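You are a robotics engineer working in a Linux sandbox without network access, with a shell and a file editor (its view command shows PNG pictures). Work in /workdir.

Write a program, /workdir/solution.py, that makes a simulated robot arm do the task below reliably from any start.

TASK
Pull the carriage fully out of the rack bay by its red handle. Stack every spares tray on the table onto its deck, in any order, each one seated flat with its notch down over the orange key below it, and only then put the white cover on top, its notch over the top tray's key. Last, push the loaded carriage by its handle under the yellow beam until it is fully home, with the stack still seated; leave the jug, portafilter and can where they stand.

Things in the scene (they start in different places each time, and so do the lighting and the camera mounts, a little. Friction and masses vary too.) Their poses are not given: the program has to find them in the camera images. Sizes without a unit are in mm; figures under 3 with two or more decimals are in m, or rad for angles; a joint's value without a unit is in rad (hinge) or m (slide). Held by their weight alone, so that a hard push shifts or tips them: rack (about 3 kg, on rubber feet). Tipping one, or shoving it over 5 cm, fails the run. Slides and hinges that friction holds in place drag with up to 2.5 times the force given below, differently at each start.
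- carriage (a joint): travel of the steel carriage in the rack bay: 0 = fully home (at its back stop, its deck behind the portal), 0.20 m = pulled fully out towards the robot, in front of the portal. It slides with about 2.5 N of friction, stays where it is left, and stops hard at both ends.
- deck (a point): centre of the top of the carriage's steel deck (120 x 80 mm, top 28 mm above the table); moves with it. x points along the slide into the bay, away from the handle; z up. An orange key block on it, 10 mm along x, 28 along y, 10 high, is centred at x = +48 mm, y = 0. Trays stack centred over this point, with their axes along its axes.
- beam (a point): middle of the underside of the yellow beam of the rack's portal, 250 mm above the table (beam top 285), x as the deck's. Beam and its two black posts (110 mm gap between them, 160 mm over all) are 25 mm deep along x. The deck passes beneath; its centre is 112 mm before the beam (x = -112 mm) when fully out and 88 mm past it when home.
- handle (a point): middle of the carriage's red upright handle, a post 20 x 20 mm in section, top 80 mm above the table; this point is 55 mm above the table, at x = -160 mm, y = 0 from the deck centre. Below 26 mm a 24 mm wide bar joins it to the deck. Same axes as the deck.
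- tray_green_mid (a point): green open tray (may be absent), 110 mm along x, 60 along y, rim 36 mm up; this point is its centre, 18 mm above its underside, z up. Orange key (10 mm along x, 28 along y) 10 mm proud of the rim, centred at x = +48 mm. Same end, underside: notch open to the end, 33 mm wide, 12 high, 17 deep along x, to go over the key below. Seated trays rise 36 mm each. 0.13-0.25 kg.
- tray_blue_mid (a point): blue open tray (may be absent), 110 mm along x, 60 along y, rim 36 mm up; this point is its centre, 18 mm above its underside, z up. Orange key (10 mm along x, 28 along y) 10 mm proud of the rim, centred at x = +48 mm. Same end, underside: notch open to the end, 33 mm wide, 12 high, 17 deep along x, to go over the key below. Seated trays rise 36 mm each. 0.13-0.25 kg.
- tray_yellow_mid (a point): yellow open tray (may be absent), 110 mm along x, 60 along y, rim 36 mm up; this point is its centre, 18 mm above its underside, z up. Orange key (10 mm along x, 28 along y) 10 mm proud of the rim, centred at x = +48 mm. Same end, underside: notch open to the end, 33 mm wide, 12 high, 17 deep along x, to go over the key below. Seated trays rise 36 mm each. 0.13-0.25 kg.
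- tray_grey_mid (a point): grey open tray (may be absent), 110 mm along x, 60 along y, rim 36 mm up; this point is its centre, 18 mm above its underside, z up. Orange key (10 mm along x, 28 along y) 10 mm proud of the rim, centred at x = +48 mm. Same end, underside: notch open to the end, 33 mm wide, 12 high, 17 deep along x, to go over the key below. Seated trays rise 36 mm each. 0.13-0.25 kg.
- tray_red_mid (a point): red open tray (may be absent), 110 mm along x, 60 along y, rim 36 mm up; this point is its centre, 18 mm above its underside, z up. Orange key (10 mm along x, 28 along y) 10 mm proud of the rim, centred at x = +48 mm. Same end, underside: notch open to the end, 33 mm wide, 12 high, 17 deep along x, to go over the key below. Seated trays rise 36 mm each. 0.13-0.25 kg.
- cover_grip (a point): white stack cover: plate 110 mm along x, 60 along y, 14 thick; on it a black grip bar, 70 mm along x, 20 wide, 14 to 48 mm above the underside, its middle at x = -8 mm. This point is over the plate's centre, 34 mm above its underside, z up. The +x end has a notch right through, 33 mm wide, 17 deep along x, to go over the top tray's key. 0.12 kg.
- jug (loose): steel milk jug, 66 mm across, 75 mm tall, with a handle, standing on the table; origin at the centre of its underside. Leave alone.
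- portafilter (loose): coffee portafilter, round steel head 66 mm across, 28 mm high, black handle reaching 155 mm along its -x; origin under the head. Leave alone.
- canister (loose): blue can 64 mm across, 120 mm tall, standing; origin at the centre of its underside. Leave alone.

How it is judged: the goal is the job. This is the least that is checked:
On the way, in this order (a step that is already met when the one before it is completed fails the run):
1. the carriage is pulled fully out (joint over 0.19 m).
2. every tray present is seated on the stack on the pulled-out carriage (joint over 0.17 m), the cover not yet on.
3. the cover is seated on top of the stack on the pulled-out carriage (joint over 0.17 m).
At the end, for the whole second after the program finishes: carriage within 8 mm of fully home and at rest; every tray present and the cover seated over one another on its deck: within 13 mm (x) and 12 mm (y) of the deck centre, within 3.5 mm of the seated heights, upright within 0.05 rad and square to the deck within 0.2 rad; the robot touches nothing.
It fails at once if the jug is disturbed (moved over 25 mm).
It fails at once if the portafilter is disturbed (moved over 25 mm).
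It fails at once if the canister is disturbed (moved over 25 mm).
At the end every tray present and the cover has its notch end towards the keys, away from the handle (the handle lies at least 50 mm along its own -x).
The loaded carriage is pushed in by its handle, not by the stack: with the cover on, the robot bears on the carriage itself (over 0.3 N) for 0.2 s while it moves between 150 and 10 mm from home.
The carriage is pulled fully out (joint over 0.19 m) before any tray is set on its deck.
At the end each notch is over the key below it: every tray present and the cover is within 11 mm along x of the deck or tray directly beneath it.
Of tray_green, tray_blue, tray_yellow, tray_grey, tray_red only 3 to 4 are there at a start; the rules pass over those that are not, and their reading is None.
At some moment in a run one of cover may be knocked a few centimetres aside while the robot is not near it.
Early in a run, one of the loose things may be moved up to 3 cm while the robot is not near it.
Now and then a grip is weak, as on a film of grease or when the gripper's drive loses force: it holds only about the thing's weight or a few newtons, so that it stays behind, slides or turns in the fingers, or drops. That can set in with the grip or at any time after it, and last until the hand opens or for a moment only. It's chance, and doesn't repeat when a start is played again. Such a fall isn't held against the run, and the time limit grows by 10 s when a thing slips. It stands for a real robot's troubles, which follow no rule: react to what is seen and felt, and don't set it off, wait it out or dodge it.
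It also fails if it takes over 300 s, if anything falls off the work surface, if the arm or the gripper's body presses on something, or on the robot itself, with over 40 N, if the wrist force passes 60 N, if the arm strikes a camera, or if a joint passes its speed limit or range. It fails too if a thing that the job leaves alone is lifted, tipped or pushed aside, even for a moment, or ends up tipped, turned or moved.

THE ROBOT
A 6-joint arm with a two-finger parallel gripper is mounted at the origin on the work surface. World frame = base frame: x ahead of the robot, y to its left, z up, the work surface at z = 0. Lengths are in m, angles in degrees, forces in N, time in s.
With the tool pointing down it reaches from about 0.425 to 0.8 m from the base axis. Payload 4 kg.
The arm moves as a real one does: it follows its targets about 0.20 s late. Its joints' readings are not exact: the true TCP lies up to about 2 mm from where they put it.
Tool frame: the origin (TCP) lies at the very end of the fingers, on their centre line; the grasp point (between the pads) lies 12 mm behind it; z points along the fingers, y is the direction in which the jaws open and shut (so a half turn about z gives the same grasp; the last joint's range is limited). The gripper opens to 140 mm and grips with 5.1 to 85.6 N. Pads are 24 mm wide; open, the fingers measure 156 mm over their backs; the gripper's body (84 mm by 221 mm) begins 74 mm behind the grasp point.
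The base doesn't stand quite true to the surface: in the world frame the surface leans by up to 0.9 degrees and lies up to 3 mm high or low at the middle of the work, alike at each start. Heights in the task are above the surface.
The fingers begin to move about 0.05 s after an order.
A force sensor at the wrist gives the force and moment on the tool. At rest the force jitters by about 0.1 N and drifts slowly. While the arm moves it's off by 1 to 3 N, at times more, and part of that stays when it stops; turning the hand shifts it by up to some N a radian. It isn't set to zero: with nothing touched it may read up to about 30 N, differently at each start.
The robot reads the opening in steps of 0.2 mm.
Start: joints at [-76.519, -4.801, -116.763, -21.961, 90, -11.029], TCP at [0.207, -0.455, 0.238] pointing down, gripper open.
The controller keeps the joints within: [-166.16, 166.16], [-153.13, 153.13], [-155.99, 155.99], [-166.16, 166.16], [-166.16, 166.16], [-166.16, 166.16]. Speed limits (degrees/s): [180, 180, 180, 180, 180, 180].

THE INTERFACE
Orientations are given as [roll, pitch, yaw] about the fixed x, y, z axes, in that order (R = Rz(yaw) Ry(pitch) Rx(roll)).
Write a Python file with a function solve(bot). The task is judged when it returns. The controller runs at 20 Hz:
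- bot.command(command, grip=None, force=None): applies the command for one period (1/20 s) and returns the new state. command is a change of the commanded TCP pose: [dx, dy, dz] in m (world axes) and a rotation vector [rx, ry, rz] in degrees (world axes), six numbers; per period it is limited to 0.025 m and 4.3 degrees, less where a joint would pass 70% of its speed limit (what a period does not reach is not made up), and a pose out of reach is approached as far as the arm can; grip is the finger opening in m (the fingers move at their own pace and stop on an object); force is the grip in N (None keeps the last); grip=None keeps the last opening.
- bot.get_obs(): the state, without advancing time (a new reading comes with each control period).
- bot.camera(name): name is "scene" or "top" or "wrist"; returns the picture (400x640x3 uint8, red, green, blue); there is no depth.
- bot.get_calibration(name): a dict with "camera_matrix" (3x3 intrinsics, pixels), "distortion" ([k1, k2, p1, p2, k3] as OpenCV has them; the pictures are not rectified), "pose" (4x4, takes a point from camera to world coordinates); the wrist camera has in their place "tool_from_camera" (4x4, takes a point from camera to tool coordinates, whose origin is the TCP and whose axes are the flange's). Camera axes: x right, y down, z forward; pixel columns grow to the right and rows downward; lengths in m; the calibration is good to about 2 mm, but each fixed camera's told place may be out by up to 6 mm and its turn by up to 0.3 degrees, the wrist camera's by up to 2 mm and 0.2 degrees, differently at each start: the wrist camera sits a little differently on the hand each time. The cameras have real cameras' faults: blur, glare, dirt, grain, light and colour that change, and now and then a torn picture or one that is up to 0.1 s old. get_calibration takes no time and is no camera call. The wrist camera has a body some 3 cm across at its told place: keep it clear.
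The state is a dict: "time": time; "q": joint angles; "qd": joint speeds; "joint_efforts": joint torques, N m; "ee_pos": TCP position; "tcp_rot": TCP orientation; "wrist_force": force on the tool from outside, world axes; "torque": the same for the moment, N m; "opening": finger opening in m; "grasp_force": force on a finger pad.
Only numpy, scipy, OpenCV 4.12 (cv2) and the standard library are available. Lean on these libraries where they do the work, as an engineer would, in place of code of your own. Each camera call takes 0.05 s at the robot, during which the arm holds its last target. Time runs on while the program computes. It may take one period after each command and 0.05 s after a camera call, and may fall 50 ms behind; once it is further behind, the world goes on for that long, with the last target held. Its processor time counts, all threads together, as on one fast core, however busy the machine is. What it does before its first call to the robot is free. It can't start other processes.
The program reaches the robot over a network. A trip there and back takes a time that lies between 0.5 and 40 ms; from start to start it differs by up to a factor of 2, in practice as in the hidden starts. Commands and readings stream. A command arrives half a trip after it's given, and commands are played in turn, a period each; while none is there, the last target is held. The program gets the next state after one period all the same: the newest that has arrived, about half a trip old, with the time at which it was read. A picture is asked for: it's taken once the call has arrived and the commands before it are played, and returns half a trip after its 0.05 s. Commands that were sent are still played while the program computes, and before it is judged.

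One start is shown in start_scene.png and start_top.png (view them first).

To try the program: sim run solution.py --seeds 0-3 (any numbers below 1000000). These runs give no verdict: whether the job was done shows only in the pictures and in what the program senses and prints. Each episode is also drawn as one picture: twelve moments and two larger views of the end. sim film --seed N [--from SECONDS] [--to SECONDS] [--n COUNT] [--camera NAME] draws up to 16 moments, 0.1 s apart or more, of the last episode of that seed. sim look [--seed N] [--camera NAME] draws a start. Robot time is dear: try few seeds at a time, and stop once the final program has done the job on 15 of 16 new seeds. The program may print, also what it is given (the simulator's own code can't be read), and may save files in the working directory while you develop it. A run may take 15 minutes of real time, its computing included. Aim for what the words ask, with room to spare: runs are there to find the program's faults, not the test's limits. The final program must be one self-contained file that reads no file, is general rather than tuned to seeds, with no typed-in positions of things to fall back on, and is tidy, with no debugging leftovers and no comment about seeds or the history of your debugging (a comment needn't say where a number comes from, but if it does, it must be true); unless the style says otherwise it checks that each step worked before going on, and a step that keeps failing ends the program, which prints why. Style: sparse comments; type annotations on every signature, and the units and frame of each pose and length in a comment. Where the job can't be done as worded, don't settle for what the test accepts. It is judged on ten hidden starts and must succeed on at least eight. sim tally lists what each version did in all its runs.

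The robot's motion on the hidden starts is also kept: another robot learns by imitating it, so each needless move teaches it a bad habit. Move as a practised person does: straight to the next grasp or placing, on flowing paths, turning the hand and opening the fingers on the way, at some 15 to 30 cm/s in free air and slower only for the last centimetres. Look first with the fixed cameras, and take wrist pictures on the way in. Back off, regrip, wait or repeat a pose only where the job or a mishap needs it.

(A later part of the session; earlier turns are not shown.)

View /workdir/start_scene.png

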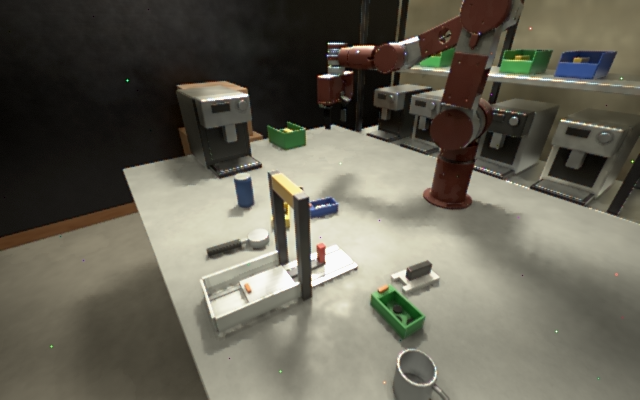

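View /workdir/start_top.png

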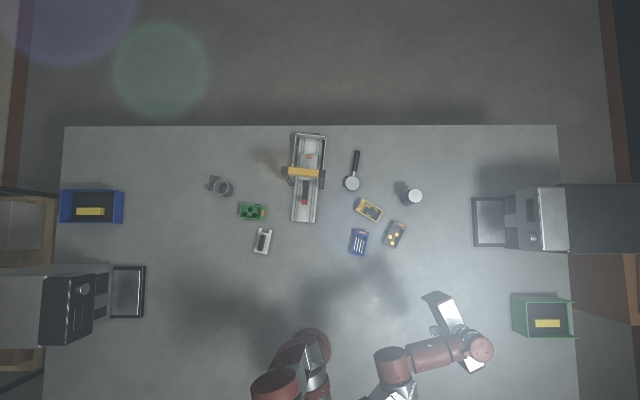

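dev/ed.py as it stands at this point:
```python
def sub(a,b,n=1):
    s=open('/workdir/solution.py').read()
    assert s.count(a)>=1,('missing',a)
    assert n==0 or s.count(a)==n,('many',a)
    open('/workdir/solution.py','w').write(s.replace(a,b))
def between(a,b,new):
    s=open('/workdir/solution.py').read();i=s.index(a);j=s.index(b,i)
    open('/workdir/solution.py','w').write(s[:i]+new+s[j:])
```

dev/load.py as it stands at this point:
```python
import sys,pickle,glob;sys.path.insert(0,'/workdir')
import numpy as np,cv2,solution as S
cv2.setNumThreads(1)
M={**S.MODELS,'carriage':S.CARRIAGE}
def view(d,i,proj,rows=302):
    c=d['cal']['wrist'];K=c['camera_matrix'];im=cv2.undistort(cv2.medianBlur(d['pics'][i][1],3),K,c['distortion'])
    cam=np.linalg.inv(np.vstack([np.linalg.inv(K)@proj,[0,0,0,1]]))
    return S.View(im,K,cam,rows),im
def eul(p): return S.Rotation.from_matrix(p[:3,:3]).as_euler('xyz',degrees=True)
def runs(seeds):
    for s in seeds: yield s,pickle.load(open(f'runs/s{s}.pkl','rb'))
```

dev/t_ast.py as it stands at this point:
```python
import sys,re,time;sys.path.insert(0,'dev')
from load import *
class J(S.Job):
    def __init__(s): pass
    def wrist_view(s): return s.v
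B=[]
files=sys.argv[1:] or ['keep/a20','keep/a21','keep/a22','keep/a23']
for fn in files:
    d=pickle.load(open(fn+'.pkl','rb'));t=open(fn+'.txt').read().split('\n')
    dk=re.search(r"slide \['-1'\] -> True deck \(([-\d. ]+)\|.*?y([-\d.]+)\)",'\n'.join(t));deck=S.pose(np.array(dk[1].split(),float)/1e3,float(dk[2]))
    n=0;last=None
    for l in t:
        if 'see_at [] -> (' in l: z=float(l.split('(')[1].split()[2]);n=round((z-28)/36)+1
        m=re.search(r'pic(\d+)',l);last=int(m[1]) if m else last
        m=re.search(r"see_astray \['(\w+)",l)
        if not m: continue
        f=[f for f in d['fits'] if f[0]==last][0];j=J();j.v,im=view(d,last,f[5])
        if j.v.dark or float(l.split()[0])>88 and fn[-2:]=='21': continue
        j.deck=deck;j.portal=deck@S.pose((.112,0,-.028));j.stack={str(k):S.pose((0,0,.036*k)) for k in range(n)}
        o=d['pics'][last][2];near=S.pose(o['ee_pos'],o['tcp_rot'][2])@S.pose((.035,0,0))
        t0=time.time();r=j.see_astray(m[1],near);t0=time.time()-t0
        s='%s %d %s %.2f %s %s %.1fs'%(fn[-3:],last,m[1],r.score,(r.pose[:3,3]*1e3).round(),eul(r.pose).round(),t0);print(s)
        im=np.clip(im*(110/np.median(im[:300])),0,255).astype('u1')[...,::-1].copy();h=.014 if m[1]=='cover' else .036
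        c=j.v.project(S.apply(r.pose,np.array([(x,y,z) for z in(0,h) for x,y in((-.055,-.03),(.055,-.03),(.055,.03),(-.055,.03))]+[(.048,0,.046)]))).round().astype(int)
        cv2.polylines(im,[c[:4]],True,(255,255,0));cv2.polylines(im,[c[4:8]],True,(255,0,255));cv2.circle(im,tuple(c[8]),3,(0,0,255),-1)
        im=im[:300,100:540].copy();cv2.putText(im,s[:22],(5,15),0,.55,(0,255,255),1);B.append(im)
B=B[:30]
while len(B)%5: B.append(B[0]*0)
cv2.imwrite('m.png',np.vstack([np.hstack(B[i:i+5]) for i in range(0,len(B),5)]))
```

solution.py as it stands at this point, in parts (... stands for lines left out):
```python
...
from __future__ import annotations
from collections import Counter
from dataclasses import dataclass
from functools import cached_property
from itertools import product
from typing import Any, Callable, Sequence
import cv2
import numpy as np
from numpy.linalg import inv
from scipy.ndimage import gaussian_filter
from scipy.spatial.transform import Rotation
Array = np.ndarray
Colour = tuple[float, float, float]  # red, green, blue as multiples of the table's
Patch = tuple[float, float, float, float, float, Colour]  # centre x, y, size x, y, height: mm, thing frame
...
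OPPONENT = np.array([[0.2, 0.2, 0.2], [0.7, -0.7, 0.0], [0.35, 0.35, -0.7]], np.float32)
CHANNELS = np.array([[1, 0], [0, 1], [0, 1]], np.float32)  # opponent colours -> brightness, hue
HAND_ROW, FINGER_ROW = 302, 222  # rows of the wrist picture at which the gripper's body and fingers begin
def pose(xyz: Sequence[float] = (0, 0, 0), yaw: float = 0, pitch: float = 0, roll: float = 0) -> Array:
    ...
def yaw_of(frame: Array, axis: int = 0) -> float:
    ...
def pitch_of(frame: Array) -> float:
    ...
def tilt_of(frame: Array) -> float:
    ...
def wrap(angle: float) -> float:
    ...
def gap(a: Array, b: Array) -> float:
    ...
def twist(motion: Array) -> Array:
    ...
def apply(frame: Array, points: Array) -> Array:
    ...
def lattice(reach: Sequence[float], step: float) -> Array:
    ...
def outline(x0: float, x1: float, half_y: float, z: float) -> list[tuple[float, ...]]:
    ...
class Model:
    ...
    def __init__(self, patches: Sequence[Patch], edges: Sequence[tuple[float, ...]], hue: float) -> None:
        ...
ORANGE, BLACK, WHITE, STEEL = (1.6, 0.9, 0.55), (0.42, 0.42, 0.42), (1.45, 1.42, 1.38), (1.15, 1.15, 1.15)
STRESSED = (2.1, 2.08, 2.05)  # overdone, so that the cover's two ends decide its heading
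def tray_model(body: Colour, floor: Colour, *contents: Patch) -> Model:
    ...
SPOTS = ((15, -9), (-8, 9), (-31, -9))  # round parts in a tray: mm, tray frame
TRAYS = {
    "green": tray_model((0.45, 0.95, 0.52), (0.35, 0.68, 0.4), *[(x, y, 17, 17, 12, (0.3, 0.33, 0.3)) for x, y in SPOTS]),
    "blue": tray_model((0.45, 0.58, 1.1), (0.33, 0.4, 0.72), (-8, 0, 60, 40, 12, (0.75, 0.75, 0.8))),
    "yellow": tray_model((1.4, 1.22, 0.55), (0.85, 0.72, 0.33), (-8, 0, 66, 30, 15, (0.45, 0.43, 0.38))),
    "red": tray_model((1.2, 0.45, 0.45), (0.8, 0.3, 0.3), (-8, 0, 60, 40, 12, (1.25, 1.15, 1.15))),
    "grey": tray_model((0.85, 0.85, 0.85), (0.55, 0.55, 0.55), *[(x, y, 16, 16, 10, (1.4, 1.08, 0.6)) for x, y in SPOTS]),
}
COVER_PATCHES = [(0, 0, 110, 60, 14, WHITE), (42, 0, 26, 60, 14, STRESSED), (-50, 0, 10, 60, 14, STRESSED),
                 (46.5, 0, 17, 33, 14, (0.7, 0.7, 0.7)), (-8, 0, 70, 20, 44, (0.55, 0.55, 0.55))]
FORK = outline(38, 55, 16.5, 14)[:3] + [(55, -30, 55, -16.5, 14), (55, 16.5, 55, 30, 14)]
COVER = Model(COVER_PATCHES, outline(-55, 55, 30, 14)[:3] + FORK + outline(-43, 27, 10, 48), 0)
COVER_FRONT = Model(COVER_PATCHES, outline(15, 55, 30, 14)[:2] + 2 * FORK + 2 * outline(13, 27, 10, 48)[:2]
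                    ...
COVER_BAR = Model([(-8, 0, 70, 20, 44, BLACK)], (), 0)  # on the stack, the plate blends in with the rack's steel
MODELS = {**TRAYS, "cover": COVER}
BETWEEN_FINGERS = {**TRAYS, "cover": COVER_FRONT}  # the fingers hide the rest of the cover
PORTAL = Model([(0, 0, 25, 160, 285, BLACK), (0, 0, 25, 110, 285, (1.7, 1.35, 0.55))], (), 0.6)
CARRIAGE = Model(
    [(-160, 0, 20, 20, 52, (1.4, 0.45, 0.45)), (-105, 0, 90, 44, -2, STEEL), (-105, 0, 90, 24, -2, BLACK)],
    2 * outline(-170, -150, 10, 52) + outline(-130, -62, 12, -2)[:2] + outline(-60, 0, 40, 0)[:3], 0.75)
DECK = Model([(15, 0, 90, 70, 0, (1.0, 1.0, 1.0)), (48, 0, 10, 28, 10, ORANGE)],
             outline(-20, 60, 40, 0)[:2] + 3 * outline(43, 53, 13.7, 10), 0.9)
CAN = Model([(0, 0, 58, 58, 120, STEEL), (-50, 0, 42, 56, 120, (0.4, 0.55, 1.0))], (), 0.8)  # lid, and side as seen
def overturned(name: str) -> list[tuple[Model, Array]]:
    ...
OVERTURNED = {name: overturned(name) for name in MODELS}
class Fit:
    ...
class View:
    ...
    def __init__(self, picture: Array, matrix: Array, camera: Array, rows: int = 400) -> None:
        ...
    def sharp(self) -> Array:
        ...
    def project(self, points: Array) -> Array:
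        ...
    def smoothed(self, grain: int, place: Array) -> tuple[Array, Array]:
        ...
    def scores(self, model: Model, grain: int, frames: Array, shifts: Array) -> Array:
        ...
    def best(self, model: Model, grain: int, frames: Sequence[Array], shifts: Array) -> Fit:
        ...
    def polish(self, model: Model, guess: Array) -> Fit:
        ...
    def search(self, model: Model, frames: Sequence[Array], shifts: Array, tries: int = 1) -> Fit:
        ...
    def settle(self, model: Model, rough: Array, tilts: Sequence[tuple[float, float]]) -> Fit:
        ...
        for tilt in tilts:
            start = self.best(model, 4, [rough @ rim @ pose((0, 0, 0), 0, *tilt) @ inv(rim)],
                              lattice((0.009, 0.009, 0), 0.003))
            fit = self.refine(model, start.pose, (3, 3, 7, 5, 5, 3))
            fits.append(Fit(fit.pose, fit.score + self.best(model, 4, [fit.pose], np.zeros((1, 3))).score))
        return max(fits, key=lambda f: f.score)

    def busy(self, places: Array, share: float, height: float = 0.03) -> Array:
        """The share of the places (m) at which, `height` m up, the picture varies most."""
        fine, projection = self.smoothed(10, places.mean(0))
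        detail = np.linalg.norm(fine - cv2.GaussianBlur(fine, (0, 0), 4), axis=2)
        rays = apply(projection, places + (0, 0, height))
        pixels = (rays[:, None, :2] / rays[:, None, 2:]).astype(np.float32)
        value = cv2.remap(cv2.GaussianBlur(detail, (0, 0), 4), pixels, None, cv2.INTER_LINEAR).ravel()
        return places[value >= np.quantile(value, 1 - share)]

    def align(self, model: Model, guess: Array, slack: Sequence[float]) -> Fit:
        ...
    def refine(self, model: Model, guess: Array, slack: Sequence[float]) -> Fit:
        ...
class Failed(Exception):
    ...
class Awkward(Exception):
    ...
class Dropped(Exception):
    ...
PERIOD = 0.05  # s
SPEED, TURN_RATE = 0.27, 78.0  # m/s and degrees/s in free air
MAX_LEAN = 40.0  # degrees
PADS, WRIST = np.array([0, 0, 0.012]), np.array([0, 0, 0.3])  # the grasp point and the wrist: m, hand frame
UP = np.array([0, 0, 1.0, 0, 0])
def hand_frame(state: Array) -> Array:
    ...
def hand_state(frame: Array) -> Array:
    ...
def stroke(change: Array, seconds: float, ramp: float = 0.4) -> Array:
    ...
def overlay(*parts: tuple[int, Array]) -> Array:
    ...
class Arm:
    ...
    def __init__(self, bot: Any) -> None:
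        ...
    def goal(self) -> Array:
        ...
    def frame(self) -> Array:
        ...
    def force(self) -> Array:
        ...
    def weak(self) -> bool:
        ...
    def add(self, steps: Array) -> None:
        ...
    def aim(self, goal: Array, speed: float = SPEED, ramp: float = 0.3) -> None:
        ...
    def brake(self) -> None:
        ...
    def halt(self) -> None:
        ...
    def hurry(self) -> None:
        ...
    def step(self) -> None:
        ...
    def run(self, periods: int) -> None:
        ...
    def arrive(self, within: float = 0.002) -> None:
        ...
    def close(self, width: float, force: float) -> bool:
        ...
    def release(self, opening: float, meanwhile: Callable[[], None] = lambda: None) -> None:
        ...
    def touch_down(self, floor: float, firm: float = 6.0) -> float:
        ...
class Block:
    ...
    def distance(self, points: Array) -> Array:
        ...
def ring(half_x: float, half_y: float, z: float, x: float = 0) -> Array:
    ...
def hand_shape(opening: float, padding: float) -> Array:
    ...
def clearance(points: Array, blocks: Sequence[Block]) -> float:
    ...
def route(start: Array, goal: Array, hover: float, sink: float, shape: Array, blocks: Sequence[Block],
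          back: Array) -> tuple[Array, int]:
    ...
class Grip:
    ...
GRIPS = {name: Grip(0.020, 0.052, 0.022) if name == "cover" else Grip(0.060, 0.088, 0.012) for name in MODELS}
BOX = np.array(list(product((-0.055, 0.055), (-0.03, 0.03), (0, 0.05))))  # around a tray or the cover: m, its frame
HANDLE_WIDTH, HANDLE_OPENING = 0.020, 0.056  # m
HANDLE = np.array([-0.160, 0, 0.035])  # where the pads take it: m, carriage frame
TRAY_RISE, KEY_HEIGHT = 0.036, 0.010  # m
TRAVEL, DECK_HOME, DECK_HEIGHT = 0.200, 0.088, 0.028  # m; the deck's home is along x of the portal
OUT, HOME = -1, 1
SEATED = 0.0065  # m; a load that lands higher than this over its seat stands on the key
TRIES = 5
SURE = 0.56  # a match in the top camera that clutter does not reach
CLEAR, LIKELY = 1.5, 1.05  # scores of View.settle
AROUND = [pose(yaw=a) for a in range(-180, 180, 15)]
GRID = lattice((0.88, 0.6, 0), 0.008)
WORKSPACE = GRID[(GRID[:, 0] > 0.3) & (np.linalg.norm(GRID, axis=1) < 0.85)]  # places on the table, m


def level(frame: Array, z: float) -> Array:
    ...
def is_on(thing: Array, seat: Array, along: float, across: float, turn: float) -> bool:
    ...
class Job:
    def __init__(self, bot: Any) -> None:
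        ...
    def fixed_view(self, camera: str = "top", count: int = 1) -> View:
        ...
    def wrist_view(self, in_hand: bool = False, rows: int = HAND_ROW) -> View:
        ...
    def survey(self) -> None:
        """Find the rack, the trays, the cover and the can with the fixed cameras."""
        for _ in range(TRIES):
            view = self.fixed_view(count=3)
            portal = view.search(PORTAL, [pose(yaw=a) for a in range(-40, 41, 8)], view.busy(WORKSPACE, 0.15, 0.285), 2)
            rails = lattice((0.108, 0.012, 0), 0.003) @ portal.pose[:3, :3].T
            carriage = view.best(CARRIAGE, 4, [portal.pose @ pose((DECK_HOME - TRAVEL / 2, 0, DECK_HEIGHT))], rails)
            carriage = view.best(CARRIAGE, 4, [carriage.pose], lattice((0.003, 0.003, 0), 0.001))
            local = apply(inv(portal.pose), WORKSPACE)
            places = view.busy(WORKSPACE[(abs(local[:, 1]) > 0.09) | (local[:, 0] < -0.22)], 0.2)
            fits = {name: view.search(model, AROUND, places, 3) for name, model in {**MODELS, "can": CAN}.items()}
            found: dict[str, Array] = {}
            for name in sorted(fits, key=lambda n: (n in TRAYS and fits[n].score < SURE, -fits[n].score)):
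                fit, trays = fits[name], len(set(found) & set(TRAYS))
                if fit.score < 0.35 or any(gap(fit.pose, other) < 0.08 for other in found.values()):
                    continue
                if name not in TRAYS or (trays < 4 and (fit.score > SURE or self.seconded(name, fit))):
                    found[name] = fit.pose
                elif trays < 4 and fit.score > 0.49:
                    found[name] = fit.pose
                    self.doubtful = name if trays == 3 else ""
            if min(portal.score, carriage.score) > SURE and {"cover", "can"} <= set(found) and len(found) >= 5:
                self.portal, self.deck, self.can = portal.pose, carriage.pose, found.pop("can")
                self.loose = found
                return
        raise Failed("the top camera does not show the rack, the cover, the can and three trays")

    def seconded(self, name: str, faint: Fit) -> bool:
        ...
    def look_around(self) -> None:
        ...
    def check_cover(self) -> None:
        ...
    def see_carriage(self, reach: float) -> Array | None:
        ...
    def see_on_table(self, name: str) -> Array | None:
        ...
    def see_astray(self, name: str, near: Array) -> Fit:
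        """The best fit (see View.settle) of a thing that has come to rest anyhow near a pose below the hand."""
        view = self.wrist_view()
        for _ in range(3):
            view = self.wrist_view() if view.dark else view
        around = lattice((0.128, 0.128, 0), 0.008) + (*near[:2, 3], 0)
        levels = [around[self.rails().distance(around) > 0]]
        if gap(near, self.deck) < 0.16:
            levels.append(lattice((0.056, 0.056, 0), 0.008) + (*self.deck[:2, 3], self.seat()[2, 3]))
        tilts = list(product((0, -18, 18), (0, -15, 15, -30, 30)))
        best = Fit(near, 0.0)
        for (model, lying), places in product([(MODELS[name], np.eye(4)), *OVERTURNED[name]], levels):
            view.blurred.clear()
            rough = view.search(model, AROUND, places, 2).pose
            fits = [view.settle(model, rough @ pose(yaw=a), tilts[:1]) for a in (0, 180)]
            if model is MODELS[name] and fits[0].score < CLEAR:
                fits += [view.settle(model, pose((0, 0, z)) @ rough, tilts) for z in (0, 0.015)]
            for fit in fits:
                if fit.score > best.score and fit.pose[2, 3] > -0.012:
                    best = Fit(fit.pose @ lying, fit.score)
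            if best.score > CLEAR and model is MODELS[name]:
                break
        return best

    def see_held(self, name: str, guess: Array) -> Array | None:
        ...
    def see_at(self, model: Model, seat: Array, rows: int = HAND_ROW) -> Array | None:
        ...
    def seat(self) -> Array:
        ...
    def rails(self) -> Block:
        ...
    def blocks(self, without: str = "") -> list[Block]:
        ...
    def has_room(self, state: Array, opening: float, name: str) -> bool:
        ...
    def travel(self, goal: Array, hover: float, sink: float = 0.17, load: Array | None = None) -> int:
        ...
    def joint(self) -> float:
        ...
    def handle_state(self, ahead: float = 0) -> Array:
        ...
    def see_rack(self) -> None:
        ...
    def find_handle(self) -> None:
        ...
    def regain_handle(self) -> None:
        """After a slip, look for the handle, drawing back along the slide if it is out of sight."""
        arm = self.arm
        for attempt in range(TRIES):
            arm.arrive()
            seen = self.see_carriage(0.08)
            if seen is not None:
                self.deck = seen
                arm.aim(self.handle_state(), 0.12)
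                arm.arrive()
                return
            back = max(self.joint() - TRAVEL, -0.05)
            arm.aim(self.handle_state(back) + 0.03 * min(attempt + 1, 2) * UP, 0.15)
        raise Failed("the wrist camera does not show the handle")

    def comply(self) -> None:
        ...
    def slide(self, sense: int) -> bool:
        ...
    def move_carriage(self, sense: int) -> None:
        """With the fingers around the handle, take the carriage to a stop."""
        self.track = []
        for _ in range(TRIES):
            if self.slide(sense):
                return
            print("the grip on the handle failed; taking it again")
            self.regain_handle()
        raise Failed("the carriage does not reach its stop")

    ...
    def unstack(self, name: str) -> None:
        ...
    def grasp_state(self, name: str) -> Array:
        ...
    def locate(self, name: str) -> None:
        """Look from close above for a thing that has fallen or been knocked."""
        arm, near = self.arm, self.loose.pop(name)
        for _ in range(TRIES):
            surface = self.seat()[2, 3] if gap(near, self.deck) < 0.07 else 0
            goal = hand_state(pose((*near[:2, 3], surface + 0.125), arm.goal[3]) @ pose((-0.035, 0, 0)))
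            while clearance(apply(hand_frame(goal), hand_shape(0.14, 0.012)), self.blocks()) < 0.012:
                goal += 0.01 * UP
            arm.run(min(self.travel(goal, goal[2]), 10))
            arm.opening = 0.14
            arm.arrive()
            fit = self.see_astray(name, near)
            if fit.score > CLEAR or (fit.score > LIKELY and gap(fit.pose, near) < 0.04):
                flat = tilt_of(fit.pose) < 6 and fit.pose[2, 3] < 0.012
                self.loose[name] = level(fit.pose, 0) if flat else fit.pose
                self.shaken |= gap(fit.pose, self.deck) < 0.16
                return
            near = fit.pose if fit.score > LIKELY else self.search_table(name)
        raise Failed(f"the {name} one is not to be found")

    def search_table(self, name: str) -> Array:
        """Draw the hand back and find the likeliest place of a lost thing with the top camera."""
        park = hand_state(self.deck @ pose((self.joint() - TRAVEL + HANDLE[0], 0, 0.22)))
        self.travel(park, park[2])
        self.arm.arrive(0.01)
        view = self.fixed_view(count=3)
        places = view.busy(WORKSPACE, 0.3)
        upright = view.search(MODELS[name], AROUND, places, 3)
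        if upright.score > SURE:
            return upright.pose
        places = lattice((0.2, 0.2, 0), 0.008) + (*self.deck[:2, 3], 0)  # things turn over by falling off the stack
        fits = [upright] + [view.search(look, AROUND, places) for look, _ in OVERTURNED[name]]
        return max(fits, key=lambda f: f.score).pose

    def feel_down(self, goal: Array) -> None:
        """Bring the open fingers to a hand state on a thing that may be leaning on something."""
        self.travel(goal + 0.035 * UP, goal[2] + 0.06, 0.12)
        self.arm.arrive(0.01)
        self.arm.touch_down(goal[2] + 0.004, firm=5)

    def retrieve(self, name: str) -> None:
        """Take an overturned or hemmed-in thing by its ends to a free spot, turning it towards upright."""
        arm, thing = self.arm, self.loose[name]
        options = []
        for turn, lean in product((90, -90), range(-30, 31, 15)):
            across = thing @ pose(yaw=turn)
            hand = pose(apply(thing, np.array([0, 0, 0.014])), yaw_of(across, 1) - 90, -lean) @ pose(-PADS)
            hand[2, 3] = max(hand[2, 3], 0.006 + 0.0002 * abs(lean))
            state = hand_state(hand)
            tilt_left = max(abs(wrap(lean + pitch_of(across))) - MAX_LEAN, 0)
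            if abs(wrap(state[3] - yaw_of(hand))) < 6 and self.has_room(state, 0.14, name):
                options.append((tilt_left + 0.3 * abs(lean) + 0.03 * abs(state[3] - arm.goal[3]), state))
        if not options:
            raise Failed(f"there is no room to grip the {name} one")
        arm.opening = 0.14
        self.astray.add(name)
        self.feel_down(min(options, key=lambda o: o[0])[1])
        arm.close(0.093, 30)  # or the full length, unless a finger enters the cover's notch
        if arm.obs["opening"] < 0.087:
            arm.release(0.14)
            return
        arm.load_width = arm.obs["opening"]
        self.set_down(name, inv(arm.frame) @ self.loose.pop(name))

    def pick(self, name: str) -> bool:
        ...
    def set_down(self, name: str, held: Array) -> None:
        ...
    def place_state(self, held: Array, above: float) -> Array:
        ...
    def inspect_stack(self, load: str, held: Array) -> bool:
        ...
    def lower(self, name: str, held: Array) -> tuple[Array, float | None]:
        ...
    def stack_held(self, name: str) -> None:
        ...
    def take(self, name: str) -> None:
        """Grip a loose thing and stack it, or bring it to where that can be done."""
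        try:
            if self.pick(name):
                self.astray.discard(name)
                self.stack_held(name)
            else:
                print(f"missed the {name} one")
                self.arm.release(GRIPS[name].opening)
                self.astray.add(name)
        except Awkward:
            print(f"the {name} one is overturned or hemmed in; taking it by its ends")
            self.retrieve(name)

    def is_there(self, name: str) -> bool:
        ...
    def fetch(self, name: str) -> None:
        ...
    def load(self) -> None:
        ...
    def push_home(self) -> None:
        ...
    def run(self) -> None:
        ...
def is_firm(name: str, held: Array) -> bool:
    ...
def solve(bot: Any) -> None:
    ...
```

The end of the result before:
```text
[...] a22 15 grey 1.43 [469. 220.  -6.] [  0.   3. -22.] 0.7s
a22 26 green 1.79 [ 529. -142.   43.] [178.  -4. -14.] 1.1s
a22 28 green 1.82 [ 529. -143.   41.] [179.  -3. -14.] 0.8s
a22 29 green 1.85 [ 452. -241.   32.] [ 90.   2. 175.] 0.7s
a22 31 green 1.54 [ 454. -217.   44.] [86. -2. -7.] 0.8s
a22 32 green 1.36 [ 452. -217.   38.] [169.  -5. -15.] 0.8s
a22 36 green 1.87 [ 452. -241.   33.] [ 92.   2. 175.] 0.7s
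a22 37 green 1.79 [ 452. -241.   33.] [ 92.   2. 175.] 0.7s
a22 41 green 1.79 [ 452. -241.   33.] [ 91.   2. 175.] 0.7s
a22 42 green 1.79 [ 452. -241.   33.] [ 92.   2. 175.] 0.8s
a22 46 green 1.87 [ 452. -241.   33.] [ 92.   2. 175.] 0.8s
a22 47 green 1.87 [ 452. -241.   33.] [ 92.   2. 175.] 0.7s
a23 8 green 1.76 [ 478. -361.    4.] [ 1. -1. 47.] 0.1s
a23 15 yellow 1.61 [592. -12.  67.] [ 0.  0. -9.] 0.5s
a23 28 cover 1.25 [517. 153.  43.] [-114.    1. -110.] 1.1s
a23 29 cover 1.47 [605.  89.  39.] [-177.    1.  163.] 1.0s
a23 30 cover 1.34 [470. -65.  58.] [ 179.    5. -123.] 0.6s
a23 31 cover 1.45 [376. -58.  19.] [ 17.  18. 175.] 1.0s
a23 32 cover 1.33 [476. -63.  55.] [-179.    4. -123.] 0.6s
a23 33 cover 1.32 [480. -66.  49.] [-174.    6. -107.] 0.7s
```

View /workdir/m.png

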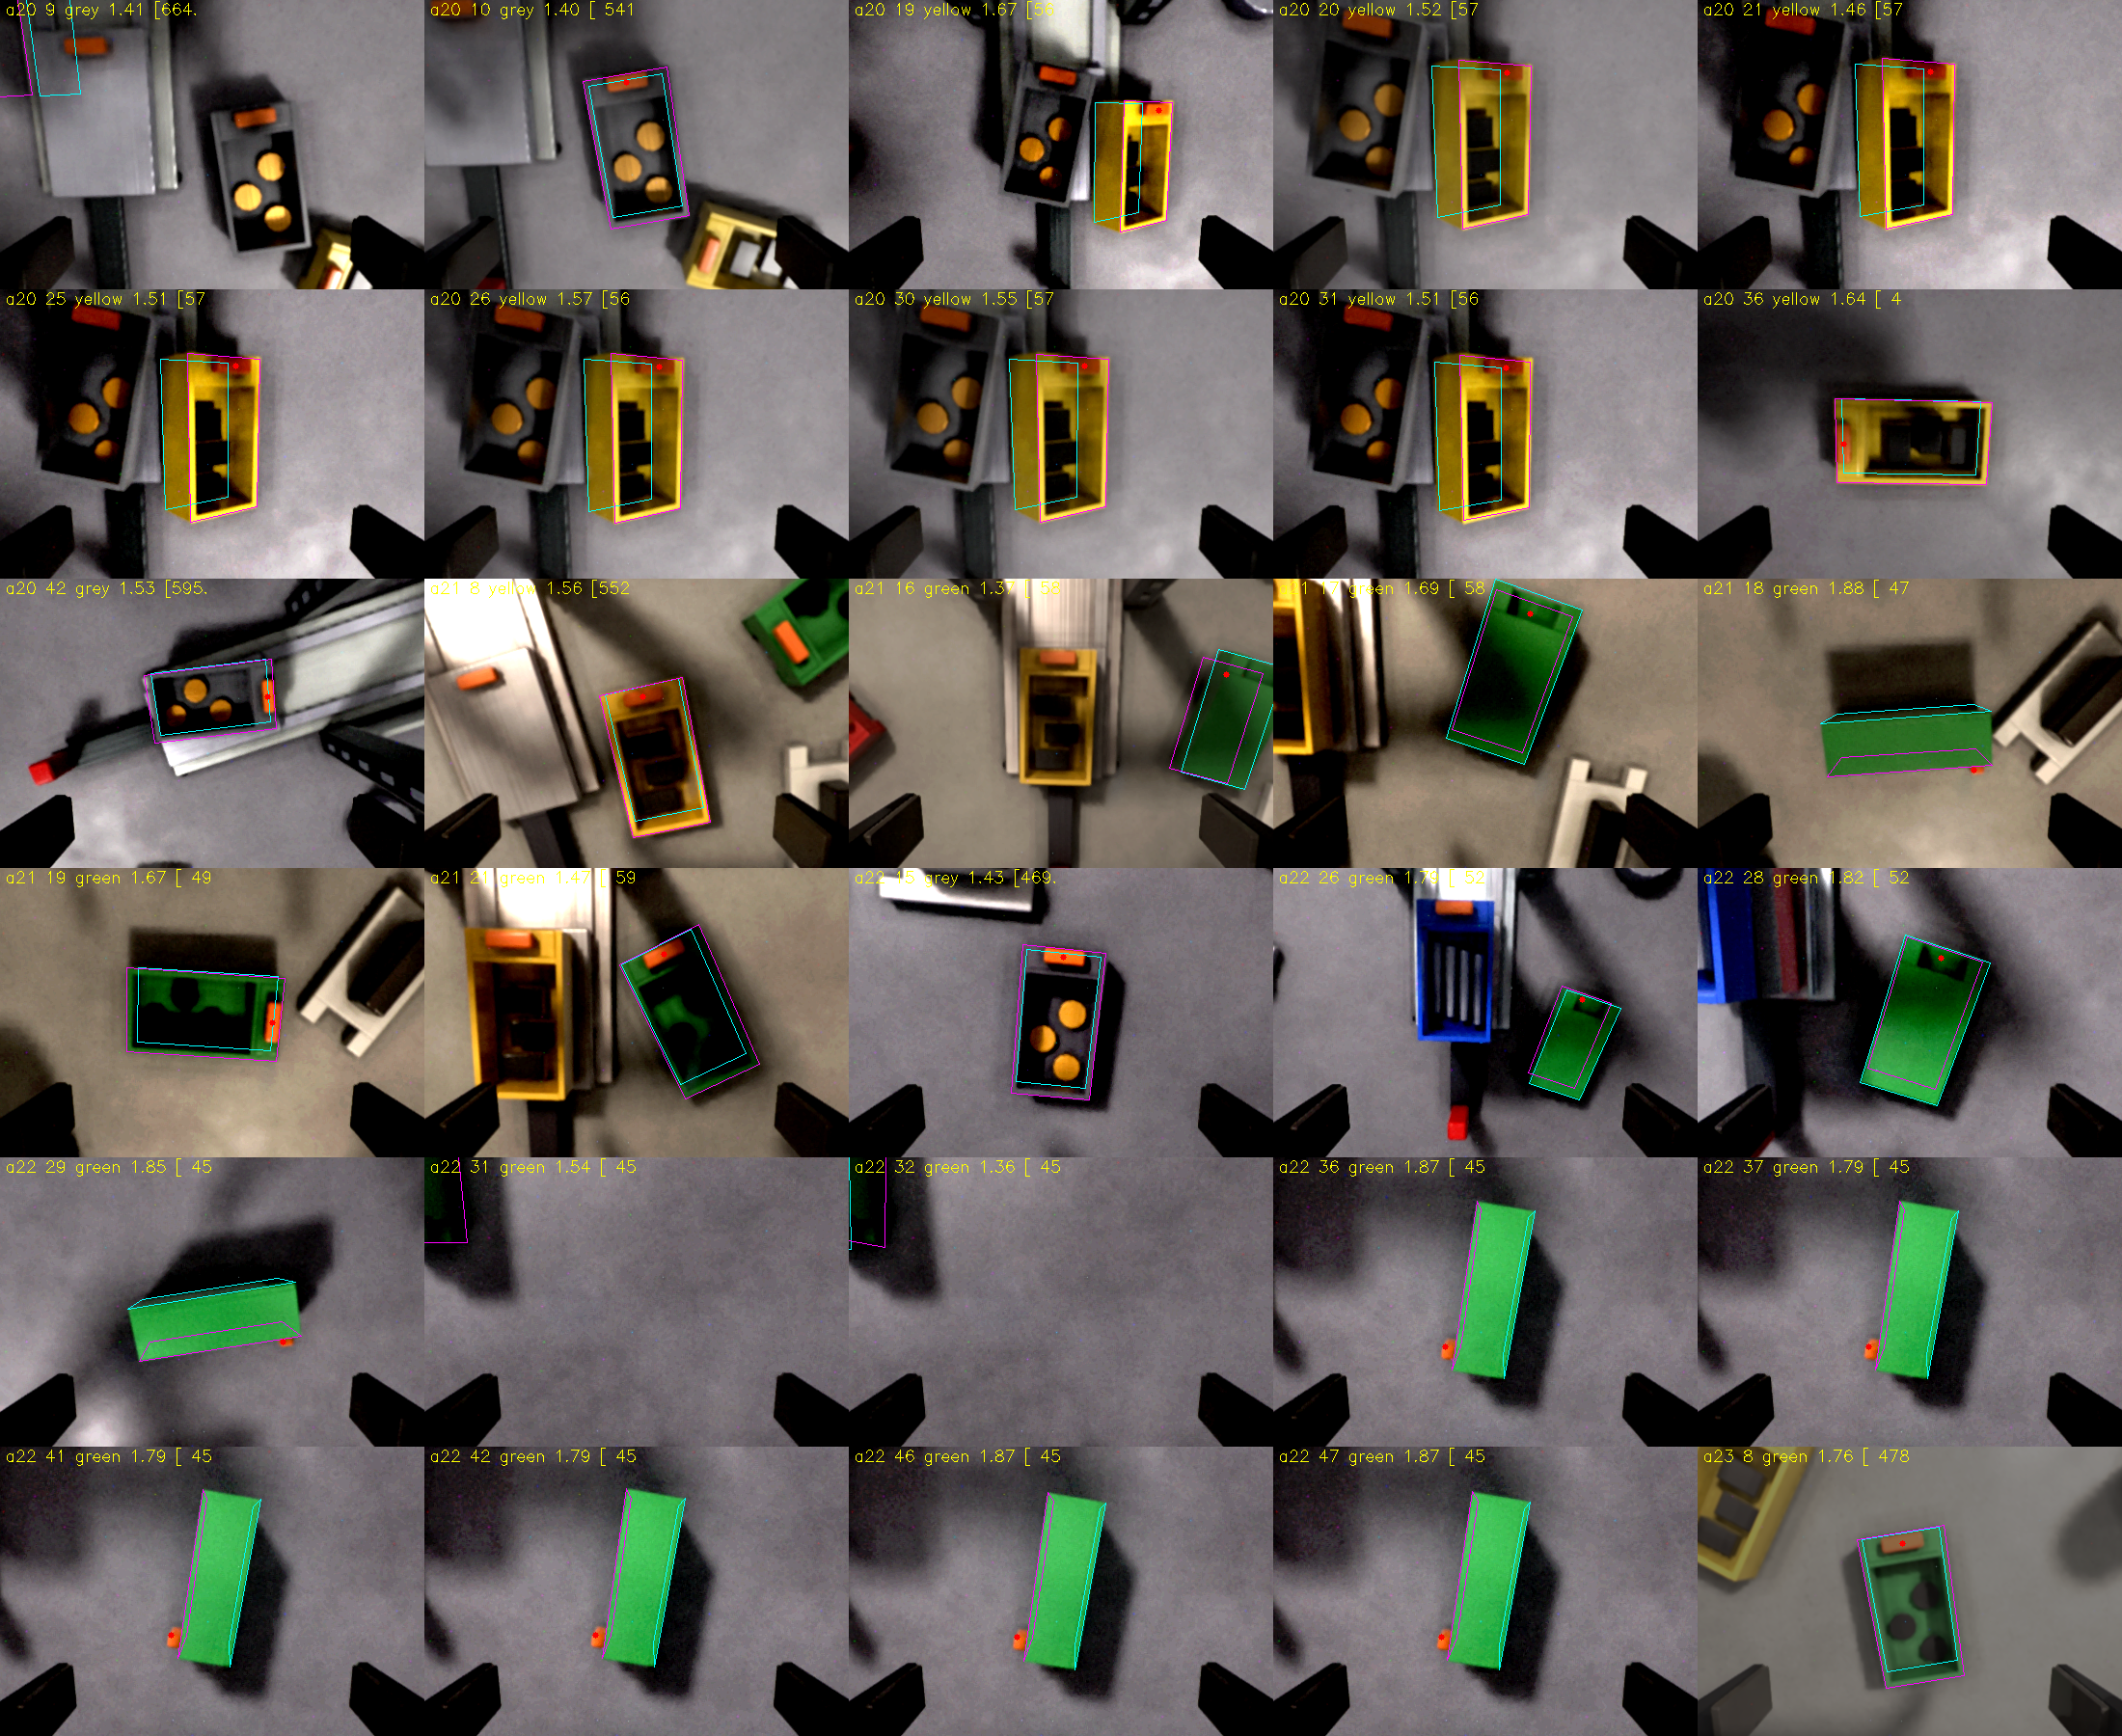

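```bash
cd /workdir && cat > dev/e6.py <<'E'
import sys;sys.path.insert(0,'dev')
from ed import *
sub('''            rough = view.search(model, AROUND, places, 2).pose
''','''            rough = view.search(model, AROUND, view.in_sight(places), 2).pose
''')
sub('''    def busy(self''','''    def in_sight(self, places: Array) -> Array:
        """The half of the places (m) that lie nearest to the middle of the picture, or all that lie well inside it."""
        middle = np.array(self.picture.shape[1::-1]) / 2
        out = (abs(self.project(places + (0, 0, 0.04)) - middle) / (middle - 45)).max(1)
        return places[out <= max(np.median(out), 1)]

    def busy(self''')
sub('''            for fit in fits:
                if fit.score > best.score and fit.pose[2, 3] > -0.012:
                    best = Fit(fit.pose @ lying, fit.score)
''','''            doubt = 0.3 * model.weights[0] * (model is not MODELS[name])  # shadows can mimic a plain face
            for fit in fits:
                if fit.score - doubt > best.score and fit.pose[2, 3] > -0.012:
                    best = Fit(fit.pose @ lying, fit.score - doubt)
''')
E
python3 dev/e6.py && python3 dev/t_ast.py | grep "grey\|cover\| 3[12] green" ; python3 dev/t_ast.py keep/a23 >/dev/null
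```

View /workdir/m.png

```text
a20 9 grey 1.28 [ 542. -123.   -2.] [-1.  2.  8.] 1.1s
a20 10 grey 1.40 [ 541. -120.   -5.] [2. 4. 8.] 1.0s
a20 42 grey 1.53 [595.  12.  33.] [  3.  -0. -11.] 0.4s
a22 15 grey 1.43 [469. 220.  -6.] [  0.   3. -22.] 0.6s
a22 31 green 1.45 [ 452. -217.   40.] [86.  2. -8.] 0.6s
a22 32 green 1.36 [ 425. -237.   31.] [-177.    2.  -98.] 0.5s
a23 28 cover 0.97 [682.  76.   5.] [  2.   6. 136.] 1.1s
a23 29 cover 1.27 [545.  -8. 137.] [-3.  2. -8.] 1.0s
a23 30 cover 1.12 [ 328. -188.   21.] [ 36. -21.  12.] 0.5s
a23 31 cover 1.12 [455.  91.  31.] [ -7. -10. -33.] 1.0s
a23 32 cover 1.04 [371.   0.  21.] [-38.  13.  -4.] 0.6s
a23 33 cover 1.10 [385.  -7.  24.] [-38.  -4. -11.] 0.5s
```

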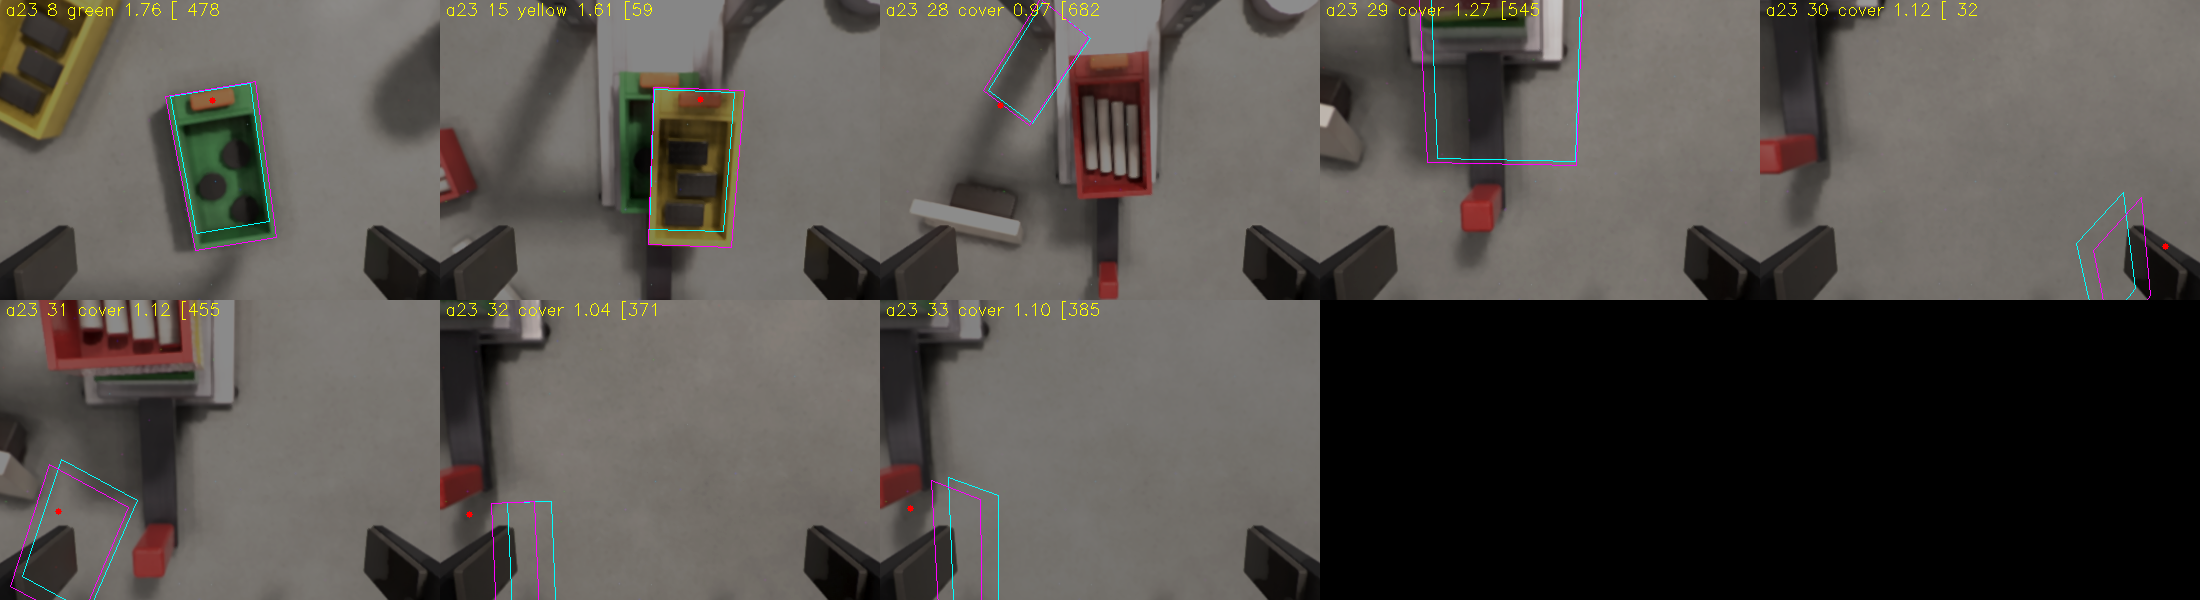

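```bash
cd /workdir && cat > dev/e7.py <<'E'
import sys;sys.path.insert(0,'dev')
from ed import *
between('    def in_sight(','    def busy(','''    def in_sight(self, places: Array) -> Array:
        """The places (m) that lie well inside a wrist picture and off the fingers, or else the best few."""
        out = (abs(self.project(places + (0, 0, 0.04)) - (320, 130)) / (260, 100)).max(1)
        return places[out <= max(np.quantile(out, 0.05), 1)]

''')
sub("doubt = 0.3 *","doubt = 0.2 *")
sub("around = lattice((0.128, 0.128, 0), 0.008)","around = lattice((0.16, 0.16, 0), 0.008)")
sub("CLEAR, LIKELY = 1.5, 1.05  # scores of View.settle","CLEAR, LIKELY = 1.5, 1.1  # scores of View.settle")
between('''            if fit.score > CLEAR or (fit.score > LIKELY''','''                flat = ''','''            if (fit.score > CLEAR and tilt_of(fit.pose) < 45) or (fit.score > LIKELY and gap(fit.pose, near) < 0.04):
''')
sub("near = fit.pose if fit.score > LIKELY else self.search_table(name)","near = fit.pose if fit.score > LIKELY + 0.15 and attempt % 2 == 0 else self.search_table(name)")
sub('''        for _ in range(TRIES):
            surface =''','''        for attempt in range(TRIES):
            surface =''')
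between('''        places = view.busy(WORKSPACE, 0.3)
''','    def feel_down(','''        taken = [self.rails(), *self.blocks(without=name)]
        places = view.busy(WORKSPACE[np.all([block.distance(WORKSPACE) > 0.02 for block in taken], 0)], 0.3)
        fits = [view.search(MODELS[name], AROUND, places, 3),
                view.search(MODELS[name], AROUND, lattice((0.056, 0.056, 0), 0.008) + self.seat()[:3, 3])]
        if max(fit.score for fit in fits) < 0.7:  # things turn over by falling off the stack
            places = places[np.linalg.norm(places - self.deck[:3, 3], axis=1) < 0.3]
            fits += [view.search(look, AROUND, places, 2) for look, _ in OVERTURNED[name]]
        return max(fits, key=lambda f: f.score).pose

''')
sub('''                print(f"missed the {name} one")
                self.arm.release(GRIPS[name].opening)
                self.astray.add(name)
''','''                self.miss(name)
''')
sub('''        if arm.obs["opening"] < 0.087:
            arm.release(0.14)
            return
''','''        if arm.obs["opening"] < 0.087:
            self.miss(name)
            return
''')
sub('''    def feel_down(''','''    def miss(self, name: str) -> None:
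        """Open the empty fingers and have the thing looked for afresh."""
        print(f"missed the {name} one")
        self.arm.release(min(max(self.arm.obs["opening"] + 0.02, GRIPS[name].opening), 0.14))
        self.astray.add(name)
        self.loose[name] = level(self.search_table(name), 0)

    def feel_down(''')
E
python3 dev/e7.py && python3 dev/t_ast.py | grep "grey\|cover\| 3[12] green\|a21" ; cat > dev/t_top.py <<'E'
import sys,re,time;sys.path.insert(0,'dev')
from load import *
class A:
    def arrive(s,*a): pass
class J(S.Job):
    def __init__(s): s.arm=A()
    def travel(s,*a): pass
    def fixed_view(s,count=1): return s.v
for fn,i,name,n in(('keep/a23',36,'cover',3),('keep/a22',35,'green',3),('keep/a20',24,'yellow',1)):
    d=pickle.load(open(fn+'.pkl','rb'));t=open(fn+'.txt').read()
    dk=re.search(r"slide \['-1'\] -> True deck \(([-\d. ]+)\|.*?y([-\d.]+)\)",t);deck=S.pose(np.array(dk[1].split(),float)/1e3,float(dk[2]))
    c=d['cal']['top'];pr=[f[5] for f in d['fits'] if f[0]==i][-1]
    j=J();j.v=S.View(d['pics'][i][1],c['camera_matrix'],np.linalg.inv(np.vstack([np.linalg.inv(c['camera_matrix'])@pr,[0,0,0,1]])))
    j.deck=deck;j.portal=deck@S.pose((.112,0,-.028));j.stack={str(k):S.pose((0,0,.036*k)) for k in range(n)};j.loose={};j.can=S.pose((.66,-.46,0))
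    f=S.View.search
    def g(*a,**k):
        r=f(*a,**k);print('   %.2f'%r.score,r.pose[:3,3].round(3),round(S.yaw_of(r.pose)));return r
    S.View.search=g;print(fn,j.search_table(name)[:3,3].round(3));S.View.search=f
E
python3 dev/t_top.py
```

```text
a20 9 grey 1.29 [663.  66.  20.] [84.  1.  1.] 1.0s
a20 10 grey 1.40 [ 541. -120.   -5.] [2. 4. 8.] 0.9s
a20 42 grey 1.53 [595.  12.  33.] [  3.  -0. -11.] 0.5s
a21 8 yellow 1.56 [552. -92.  -0.] [ -1.   2. -11.] 0.1s
a21 16 green 1.91 [ 585. -145.   41.] [179.  -4. -25.] 1.1s
a21 17 green 1.68 [ 585. -145.   42.] [179.  -3. -25.] 1.1s
a21 18 green 1.87 [ 474. -375.   33.] [ 90.   1. 121.] 0.6s
a21 19 green 1.67 [ 496. -365.    2.] [  0.  -2. 114.] 0.1s
a21 21 green 1.47 [ 595. -104.    1.] [-0. -1. 20.] 1.1s
a22 15 grey 1.43 [469. 220.  -6.] [  0.   3. -22.] 0.7s
a22 31 green 1.54 [ 453. -217.   43.] [87. -1. -8.] 0.7s
a22 32 green 1.54 [ 453. -217.   43.] [86. -0. -7.] 0.6s
a23 28 cover 1.23 [522. 168.  41.] [114.   1.  71.] 1.0s
a23 29 cover 1.50 [516. 160.  37.] [117.  -2.  70.] 0.9s
a23 30 cover 1.01 [431.  -6.  10.] [ 33.   3. 162.] 0.5s
a23 31 cover 1.13 [511. 140.  44.] [-118.    1. -111.] 0.9s
a23 32 cover 1.13 [476. -63.  55.] [-179.    4. -123.] 0.5s
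a23 33 cover 1.12 [480. -66.  49.] [-174.    6. -107.] 0.5s
   0.56 [0.557 0.165 0.   ] -109
   0.44 [ 0.646 -0.003  0.136] -76
   0.80 [0.429 0.142 0.   ] -97
   0.74 [ 0.688 -0.107  0.   ] 162
   0.76 [ 0.696 -0.109  0.   ] -19
keep/a23 [0.429 0.142 0.   ]
   0.39 [ 0.434 -0.237  0.   ] 116
   0.24 [ 0.605 -0.042  0.136] 34
   0.74 [ 0.451 -0.222  0.   ] 3
   0.79 [ 0.452 -0.215  0.   ] 179
   0.75 [ 0.45  -0.215  0.   ] -1
keep/a22 [ 0.452 -0.215  0.   ]
   0.73 [ 0.57  -0.068  0.   ] 0
   0.69 [ 0.569 -0.064  0.064] 1
keep/a20 [ 0.57  -0.068  0.   ]
```

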